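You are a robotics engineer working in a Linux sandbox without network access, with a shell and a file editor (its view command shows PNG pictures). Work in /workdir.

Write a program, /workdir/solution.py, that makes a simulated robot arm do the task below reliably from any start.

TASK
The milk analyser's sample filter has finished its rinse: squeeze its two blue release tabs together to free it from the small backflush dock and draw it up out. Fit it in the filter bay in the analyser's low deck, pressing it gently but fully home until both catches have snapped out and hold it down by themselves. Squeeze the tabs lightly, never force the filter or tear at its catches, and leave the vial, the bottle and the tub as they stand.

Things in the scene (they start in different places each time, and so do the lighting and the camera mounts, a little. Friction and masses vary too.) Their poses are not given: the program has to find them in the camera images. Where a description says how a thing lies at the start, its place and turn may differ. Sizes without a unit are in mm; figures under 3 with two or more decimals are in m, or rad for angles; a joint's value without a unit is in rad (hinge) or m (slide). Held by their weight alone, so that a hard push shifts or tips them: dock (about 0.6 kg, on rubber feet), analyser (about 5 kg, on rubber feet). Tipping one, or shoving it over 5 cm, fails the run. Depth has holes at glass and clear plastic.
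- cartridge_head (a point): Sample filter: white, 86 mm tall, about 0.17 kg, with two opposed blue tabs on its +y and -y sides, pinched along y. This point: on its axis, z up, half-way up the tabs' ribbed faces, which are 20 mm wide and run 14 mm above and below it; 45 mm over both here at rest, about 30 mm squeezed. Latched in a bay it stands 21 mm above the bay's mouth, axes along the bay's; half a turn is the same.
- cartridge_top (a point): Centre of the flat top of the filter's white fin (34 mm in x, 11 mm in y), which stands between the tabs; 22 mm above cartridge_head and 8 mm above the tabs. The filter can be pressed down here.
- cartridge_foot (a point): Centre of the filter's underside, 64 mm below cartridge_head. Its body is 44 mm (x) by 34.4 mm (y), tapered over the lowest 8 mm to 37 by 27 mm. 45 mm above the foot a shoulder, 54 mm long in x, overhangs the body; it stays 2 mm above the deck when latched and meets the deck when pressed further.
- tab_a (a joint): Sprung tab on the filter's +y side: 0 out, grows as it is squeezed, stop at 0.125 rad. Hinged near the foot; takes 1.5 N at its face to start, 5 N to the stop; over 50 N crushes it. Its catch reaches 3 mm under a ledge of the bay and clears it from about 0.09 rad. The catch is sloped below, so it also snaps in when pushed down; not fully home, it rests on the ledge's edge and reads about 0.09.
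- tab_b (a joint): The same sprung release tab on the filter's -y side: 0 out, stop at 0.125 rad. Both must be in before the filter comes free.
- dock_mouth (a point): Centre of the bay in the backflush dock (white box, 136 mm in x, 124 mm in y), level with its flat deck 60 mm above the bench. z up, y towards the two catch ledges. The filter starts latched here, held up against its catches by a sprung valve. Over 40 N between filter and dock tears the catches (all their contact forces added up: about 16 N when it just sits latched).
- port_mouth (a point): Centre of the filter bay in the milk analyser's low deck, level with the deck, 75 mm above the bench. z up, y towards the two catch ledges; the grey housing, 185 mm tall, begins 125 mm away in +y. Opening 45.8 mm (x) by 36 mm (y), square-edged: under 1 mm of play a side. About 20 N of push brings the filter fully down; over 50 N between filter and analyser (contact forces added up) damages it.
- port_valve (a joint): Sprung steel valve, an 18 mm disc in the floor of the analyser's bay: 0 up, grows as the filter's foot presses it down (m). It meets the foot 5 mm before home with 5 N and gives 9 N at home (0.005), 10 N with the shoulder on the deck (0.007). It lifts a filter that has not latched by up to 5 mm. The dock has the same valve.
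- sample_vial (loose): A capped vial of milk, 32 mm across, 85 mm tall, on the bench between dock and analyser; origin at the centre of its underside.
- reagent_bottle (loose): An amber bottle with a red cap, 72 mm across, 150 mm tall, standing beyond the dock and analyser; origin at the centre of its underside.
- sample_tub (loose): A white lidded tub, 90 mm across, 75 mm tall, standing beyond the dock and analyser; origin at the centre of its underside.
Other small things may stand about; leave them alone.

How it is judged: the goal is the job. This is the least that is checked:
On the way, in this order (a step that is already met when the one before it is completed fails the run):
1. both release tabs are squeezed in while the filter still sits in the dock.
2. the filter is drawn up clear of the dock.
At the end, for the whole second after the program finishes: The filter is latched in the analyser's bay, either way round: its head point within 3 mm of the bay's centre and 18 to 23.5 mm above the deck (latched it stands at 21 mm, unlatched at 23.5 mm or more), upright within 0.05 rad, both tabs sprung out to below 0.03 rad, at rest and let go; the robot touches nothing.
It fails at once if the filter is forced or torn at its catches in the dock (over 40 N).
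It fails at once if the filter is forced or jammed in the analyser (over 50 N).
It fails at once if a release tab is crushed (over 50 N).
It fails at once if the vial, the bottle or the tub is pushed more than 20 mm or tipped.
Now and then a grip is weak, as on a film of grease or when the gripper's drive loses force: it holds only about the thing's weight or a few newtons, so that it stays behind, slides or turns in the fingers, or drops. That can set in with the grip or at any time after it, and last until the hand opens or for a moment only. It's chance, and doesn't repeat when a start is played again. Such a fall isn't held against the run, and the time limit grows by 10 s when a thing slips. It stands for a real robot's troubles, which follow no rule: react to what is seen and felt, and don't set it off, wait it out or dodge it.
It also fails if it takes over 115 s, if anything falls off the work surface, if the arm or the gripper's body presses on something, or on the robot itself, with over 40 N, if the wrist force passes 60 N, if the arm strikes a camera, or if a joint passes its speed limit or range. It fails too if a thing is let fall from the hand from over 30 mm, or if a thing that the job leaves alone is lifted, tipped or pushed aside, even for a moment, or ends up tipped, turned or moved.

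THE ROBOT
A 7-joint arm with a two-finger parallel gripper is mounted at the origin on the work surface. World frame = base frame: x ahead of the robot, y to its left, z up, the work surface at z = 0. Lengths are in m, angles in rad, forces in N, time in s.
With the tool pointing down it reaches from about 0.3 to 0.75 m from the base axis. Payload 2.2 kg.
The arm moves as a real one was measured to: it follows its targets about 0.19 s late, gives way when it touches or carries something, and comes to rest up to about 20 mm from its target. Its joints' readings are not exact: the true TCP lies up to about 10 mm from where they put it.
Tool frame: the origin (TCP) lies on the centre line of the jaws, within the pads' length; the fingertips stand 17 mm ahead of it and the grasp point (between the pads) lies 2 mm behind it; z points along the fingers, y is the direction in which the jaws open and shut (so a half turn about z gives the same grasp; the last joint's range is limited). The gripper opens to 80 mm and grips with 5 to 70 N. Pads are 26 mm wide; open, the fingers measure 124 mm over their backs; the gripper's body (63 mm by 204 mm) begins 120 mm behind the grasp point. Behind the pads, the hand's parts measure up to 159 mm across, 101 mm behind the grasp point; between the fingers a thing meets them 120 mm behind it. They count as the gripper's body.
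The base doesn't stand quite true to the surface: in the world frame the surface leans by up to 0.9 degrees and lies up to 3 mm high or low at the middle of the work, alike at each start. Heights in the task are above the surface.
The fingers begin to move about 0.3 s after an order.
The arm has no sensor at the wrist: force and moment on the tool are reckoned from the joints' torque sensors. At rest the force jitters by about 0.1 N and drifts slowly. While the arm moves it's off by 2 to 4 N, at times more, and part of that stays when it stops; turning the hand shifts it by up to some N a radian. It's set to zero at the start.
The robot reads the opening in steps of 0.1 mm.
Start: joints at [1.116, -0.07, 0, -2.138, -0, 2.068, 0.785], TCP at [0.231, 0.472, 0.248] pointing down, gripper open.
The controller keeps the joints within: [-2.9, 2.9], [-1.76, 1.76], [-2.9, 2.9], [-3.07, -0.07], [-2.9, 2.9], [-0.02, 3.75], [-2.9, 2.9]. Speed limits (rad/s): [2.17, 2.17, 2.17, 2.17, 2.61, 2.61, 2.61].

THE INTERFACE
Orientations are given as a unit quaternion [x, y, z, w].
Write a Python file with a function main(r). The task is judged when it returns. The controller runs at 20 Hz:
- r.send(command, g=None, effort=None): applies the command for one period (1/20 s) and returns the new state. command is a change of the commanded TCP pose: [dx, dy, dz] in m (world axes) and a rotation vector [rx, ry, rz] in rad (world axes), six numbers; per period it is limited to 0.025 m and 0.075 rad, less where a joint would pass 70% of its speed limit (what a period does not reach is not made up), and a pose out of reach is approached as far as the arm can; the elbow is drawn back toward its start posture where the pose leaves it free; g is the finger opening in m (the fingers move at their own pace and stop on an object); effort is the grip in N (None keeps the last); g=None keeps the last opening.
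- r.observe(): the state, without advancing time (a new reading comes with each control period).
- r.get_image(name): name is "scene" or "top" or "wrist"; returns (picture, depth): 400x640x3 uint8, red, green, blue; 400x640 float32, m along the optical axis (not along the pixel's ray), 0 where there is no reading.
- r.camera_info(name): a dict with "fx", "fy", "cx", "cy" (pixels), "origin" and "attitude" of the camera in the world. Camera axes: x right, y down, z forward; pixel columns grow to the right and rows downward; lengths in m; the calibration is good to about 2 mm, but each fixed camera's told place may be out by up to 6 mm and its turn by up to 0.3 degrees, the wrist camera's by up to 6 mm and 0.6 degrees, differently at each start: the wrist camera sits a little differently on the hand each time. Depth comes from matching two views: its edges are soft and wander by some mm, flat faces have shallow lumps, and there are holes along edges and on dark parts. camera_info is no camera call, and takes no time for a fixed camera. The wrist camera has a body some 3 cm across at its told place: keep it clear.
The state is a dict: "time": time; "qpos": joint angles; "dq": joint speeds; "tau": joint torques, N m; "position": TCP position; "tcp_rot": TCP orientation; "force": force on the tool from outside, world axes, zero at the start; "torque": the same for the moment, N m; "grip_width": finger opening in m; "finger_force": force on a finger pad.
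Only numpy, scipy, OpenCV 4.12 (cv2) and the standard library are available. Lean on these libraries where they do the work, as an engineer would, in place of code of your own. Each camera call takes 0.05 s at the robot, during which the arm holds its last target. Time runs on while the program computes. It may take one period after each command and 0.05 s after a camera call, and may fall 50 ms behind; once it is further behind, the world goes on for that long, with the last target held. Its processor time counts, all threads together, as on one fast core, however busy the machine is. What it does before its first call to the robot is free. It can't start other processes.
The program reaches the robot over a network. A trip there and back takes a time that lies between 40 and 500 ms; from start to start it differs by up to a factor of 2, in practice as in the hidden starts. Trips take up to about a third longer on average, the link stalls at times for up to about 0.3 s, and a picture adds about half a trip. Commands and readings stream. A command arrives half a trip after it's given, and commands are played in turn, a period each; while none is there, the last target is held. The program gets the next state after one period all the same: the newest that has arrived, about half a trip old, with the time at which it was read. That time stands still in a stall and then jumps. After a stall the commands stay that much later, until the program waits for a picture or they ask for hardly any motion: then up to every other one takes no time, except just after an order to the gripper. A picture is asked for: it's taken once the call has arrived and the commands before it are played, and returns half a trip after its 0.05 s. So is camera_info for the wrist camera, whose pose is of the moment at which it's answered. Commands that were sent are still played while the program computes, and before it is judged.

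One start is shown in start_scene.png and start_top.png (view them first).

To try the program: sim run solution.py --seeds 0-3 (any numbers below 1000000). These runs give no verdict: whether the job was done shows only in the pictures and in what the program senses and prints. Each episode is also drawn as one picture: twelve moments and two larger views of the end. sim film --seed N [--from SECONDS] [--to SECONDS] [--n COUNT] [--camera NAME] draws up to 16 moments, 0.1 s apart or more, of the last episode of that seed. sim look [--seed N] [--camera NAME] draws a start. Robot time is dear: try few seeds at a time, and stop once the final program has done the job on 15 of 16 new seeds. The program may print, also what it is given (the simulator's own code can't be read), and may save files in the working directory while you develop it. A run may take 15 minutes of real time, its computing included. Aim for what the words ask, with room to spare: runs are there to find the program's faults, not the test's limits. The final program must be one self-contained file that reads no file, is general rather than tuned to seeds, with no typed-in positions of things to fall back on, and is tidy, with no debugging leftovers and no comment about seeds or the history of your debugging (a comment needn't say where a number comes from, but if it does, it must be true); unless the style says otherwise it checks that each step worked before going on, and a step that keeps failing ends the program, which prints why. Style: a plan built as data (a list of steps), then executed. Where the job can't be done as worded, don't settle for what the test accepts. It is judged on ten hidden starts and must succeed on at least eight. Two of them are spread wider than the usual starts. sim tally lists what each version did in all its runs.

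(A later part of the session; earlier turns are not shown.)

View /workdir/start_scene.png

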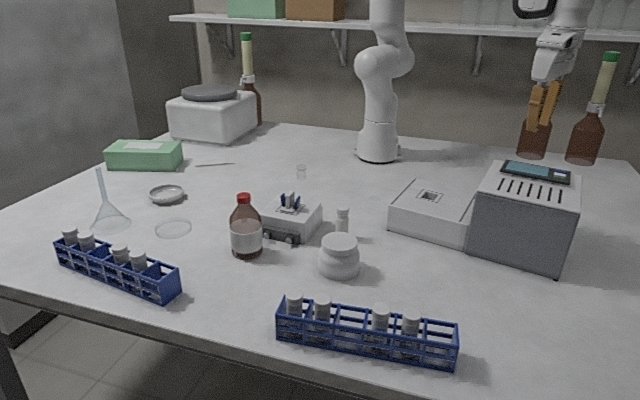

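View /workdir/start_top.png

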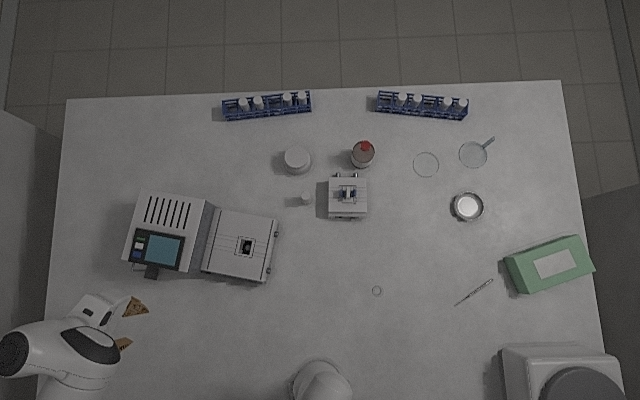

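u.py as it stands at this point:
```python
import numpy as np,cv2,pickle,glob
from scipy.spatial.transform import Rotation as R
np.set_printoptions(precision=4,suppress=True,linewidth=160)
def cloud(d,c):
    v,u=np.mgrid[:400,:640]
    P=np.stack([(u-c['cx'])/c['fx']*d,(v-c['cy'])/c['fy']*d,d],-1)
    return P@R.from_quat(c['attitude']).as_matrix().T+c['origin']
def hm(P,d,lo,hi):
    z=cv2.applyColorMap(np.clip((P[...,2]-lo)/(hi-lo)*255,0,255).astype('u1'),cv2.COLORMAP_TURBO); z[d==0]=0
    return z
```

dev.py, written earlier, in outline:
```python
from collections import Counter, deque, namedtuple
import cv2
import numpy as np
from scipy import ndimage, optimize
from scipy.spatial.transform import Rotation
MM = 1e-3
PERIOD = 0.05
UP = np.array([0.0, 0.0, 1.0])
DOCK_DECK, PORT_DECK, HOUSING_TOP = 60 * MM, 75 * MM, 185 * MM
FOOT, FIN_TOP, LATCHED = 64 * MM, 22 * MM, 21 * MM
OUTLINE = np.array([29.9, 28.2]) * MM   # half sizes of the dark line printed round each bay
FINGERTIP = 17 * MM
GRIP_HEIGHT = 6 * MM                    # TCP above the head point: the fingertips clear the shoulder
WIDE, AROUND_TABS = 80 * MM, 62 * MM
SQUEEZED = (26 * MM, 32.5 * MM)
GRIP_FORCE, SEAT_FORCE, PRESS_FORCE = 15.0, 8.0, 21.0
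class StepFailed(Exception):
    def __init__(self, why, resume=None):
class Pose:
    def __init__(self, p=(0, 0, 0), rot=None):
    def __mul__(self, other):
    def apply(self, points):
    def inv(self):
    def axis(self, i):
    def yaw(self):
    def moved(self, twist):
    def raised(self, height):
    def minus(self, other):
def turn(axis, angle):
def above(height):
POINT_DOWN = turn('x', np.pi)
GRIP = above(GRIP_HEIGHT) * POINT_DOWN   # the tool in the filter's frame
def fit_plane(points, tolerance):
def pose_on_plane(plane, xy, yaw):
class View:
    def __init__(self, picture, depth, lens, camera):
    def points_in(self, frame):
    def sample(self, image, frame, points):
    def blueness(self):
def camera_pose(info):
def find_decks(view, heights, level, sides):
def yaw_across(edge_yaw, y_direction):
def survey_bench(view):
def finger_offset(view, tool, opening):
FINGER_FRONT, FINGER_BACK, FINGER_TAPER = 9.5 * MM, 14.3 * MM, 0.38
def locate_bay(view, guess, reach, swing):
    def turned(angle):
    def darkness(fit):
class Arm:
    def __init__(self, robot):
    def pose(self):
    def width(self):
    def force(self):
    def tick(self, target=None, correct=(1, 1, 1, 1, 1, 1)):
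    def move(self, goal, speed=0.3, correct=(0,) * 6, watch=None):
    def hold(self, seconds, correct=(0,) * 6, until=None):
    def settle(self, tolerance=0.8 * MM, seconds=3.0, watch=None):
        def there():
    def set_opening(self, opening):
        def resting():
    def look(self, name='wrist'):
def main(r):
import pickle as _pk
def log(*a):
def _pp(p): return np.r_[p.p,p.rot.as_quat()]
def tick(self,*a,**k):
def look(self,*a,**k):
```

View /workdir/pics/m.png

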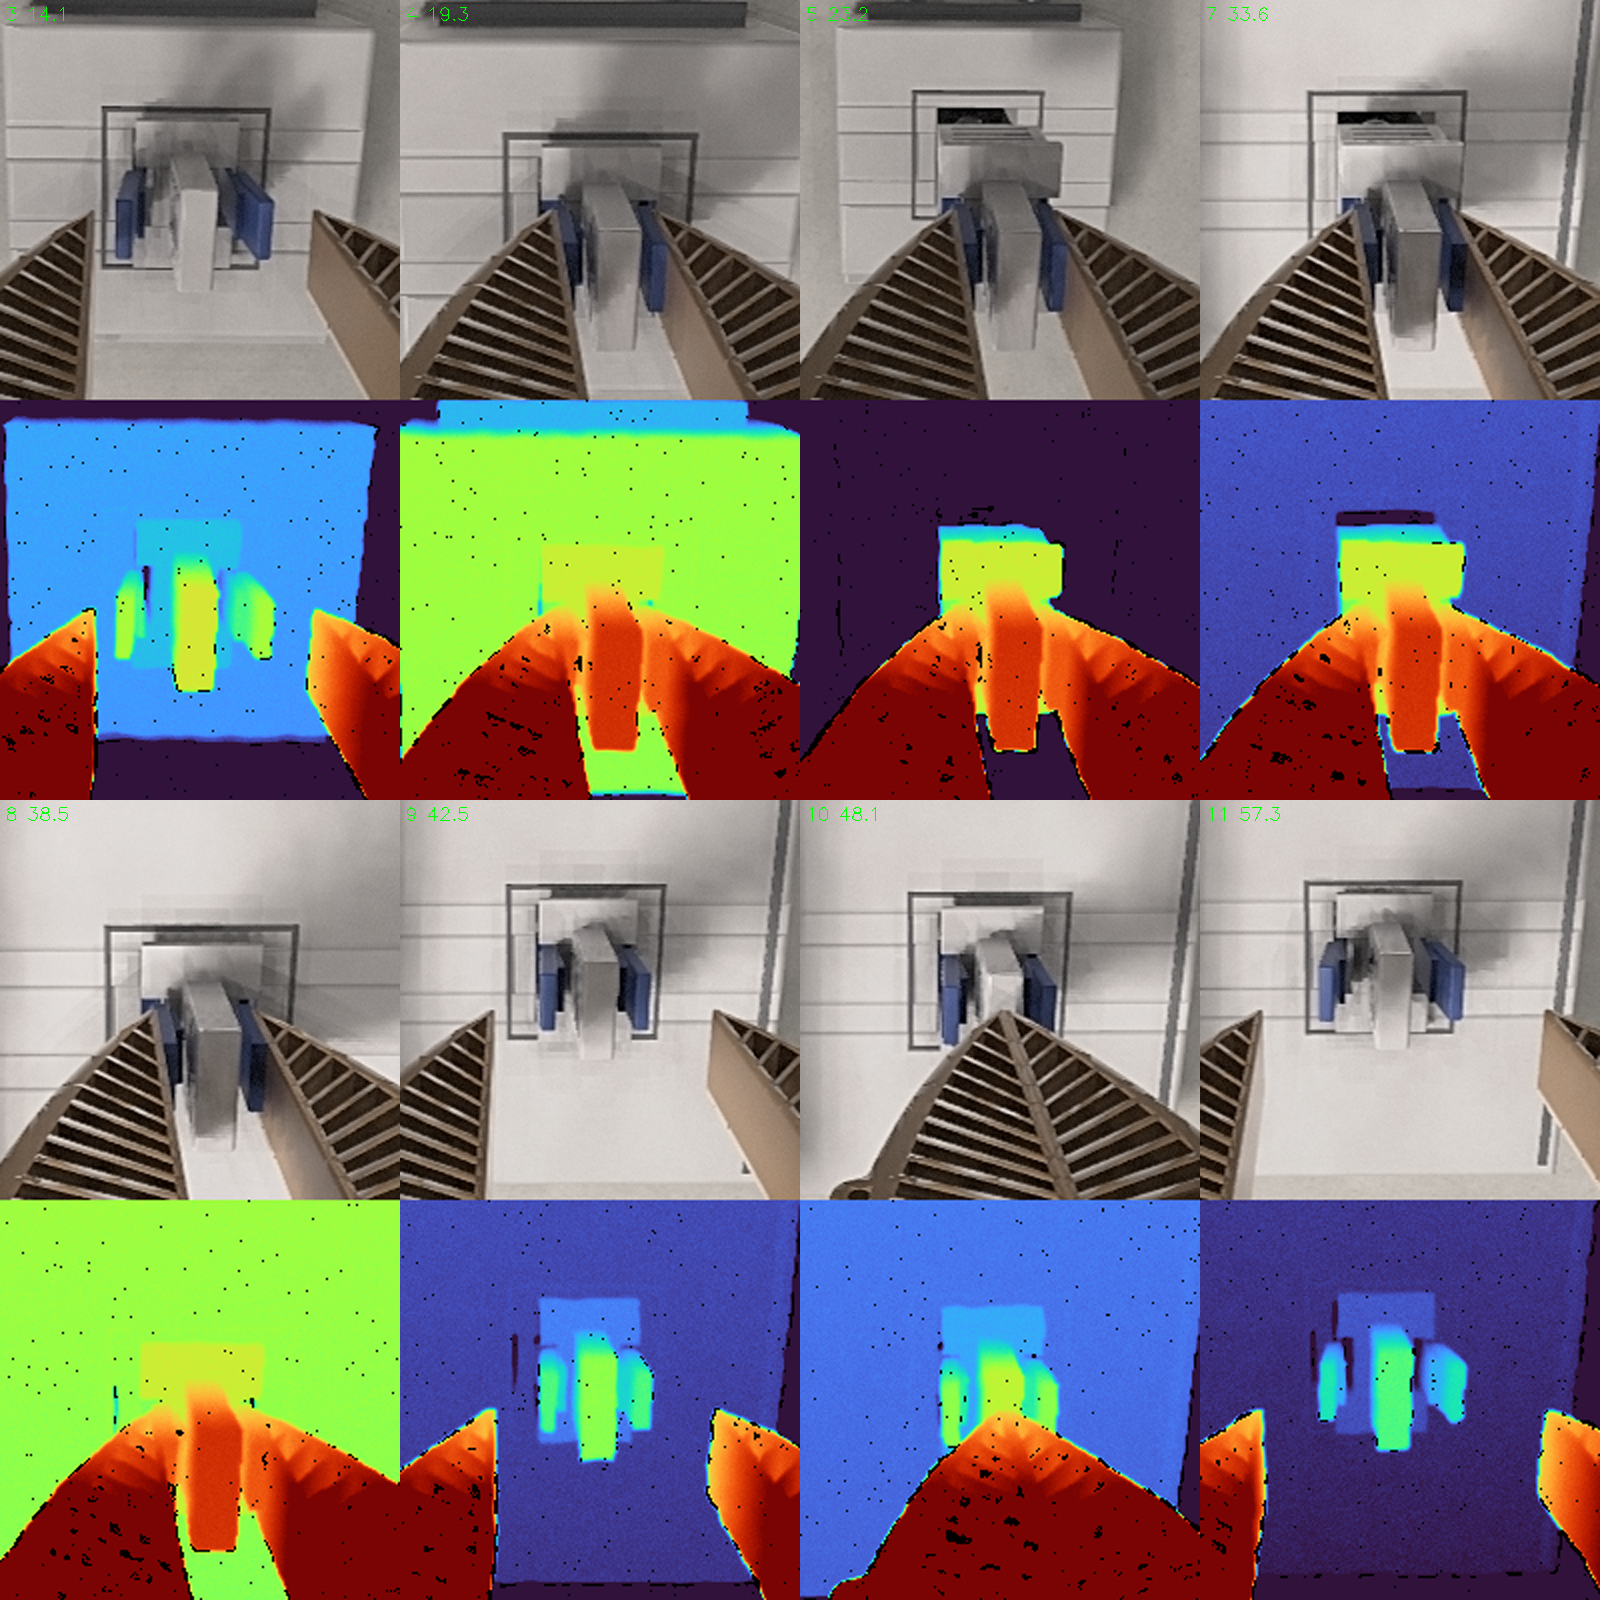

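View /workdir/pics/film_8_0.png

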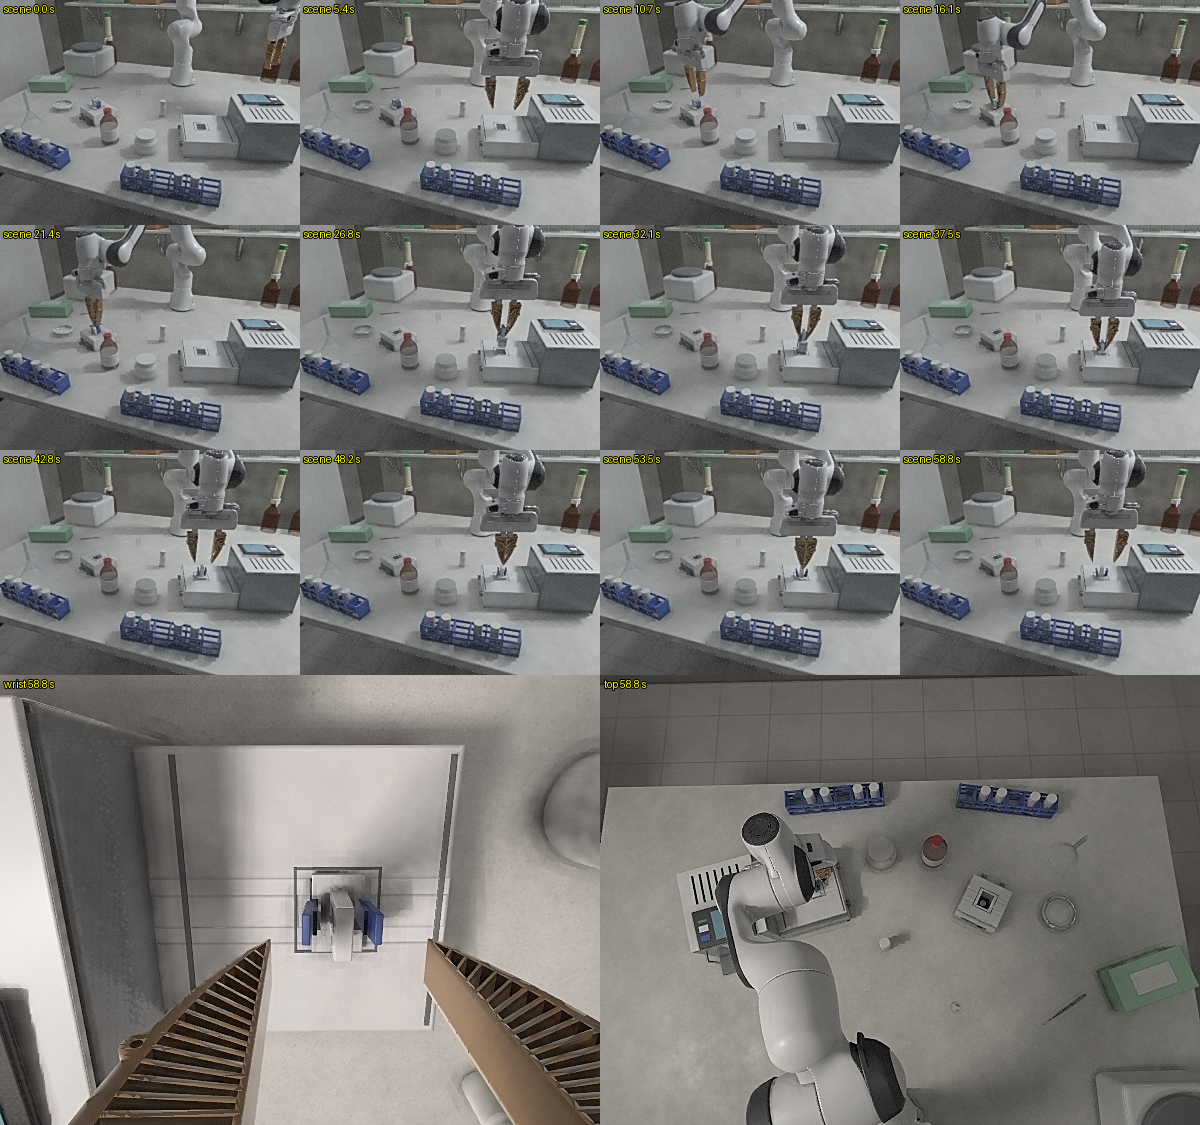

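```bash
cd /workdir; cat > a3.py <<'E'
from u import *
from dev import *
def PP(a): return Pose(a[:3],R.from_quat(a[3:]))
def load(k):
    o=pickle.load(open(f'data/r_{k}.pkl','rb'))
    return o,[(View(im,d,c,PP(cam)),Pose(s['position'],R.from_quat(s['tcp_rot'])),s) for a,im,d,c,cam,s in o['views'] if not a or a[0]=='wrist']
if __name__=='__main__':
  rows=[]
  for k in (6727,8103):
    o,V=load(k);row=[]
    for i,kind in ((3,'dock'),(7,'hand'),(11,'port')):
        v,tool,s=V[i]
        F=tool*GRIP.inv() if kind=='hand' else locate_bay(v,PP(o[kind]),.006,.03)*above(LATCHED)
        P=v.points_in(F)*1e3;m=v.valid&(abs(P[...,:2])<34).all(-1)&(P[...,2]<30)&(P[...,2]>-69);p=P[m];col=v.picture[m][:,::-1]
        A=np.zeros((450,630,3),'u1')
        for z in range(-60,30,10):cv2.line(A,(0,int((30-z)*4.5)),(630,int((30-z)*4.5)),(0,90 if z else 200,0))
        for x0 in (35,105):
          for x in range(-30,31,10):cv2.line(A,(int((x+x0)*4.5),0),(int((x+x0)*4.5),450),(0,90 if x else 200,0))
        r=((30-p[:,2])*4.5).astype(int)
        A[r,((p[:,0]+35)*4.5).astype(int)]=np.clip(col*1.8,0,255);A[r,((p[:,1]+105)*4.5).astype(int)]=np.clip(col*1.8,0,255)
        row.append(A)
    rows.append(np.hstack(row))
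  cv2.imwrite('pics/m.png',np.vstack(rows))
E
python3 a3.py
```

View /workdir/pics/m.png

```text
0.0 bay [1.   0.36 1.   0.46] [ 0.21 -1.4  -0.  ] 0.2955
0.0 bay [1.   0.36 1.   0.48] [1.47 1.   0.34] 0.2751
0.0 bay [1.   0.36 1.   0.48] [-0.07 -1.5  -0.09] 0.2416
0.0 bay [1.   0.36 0.72 0.5 ] [ 0.19 -0.39 -0.02] 0.2088
```

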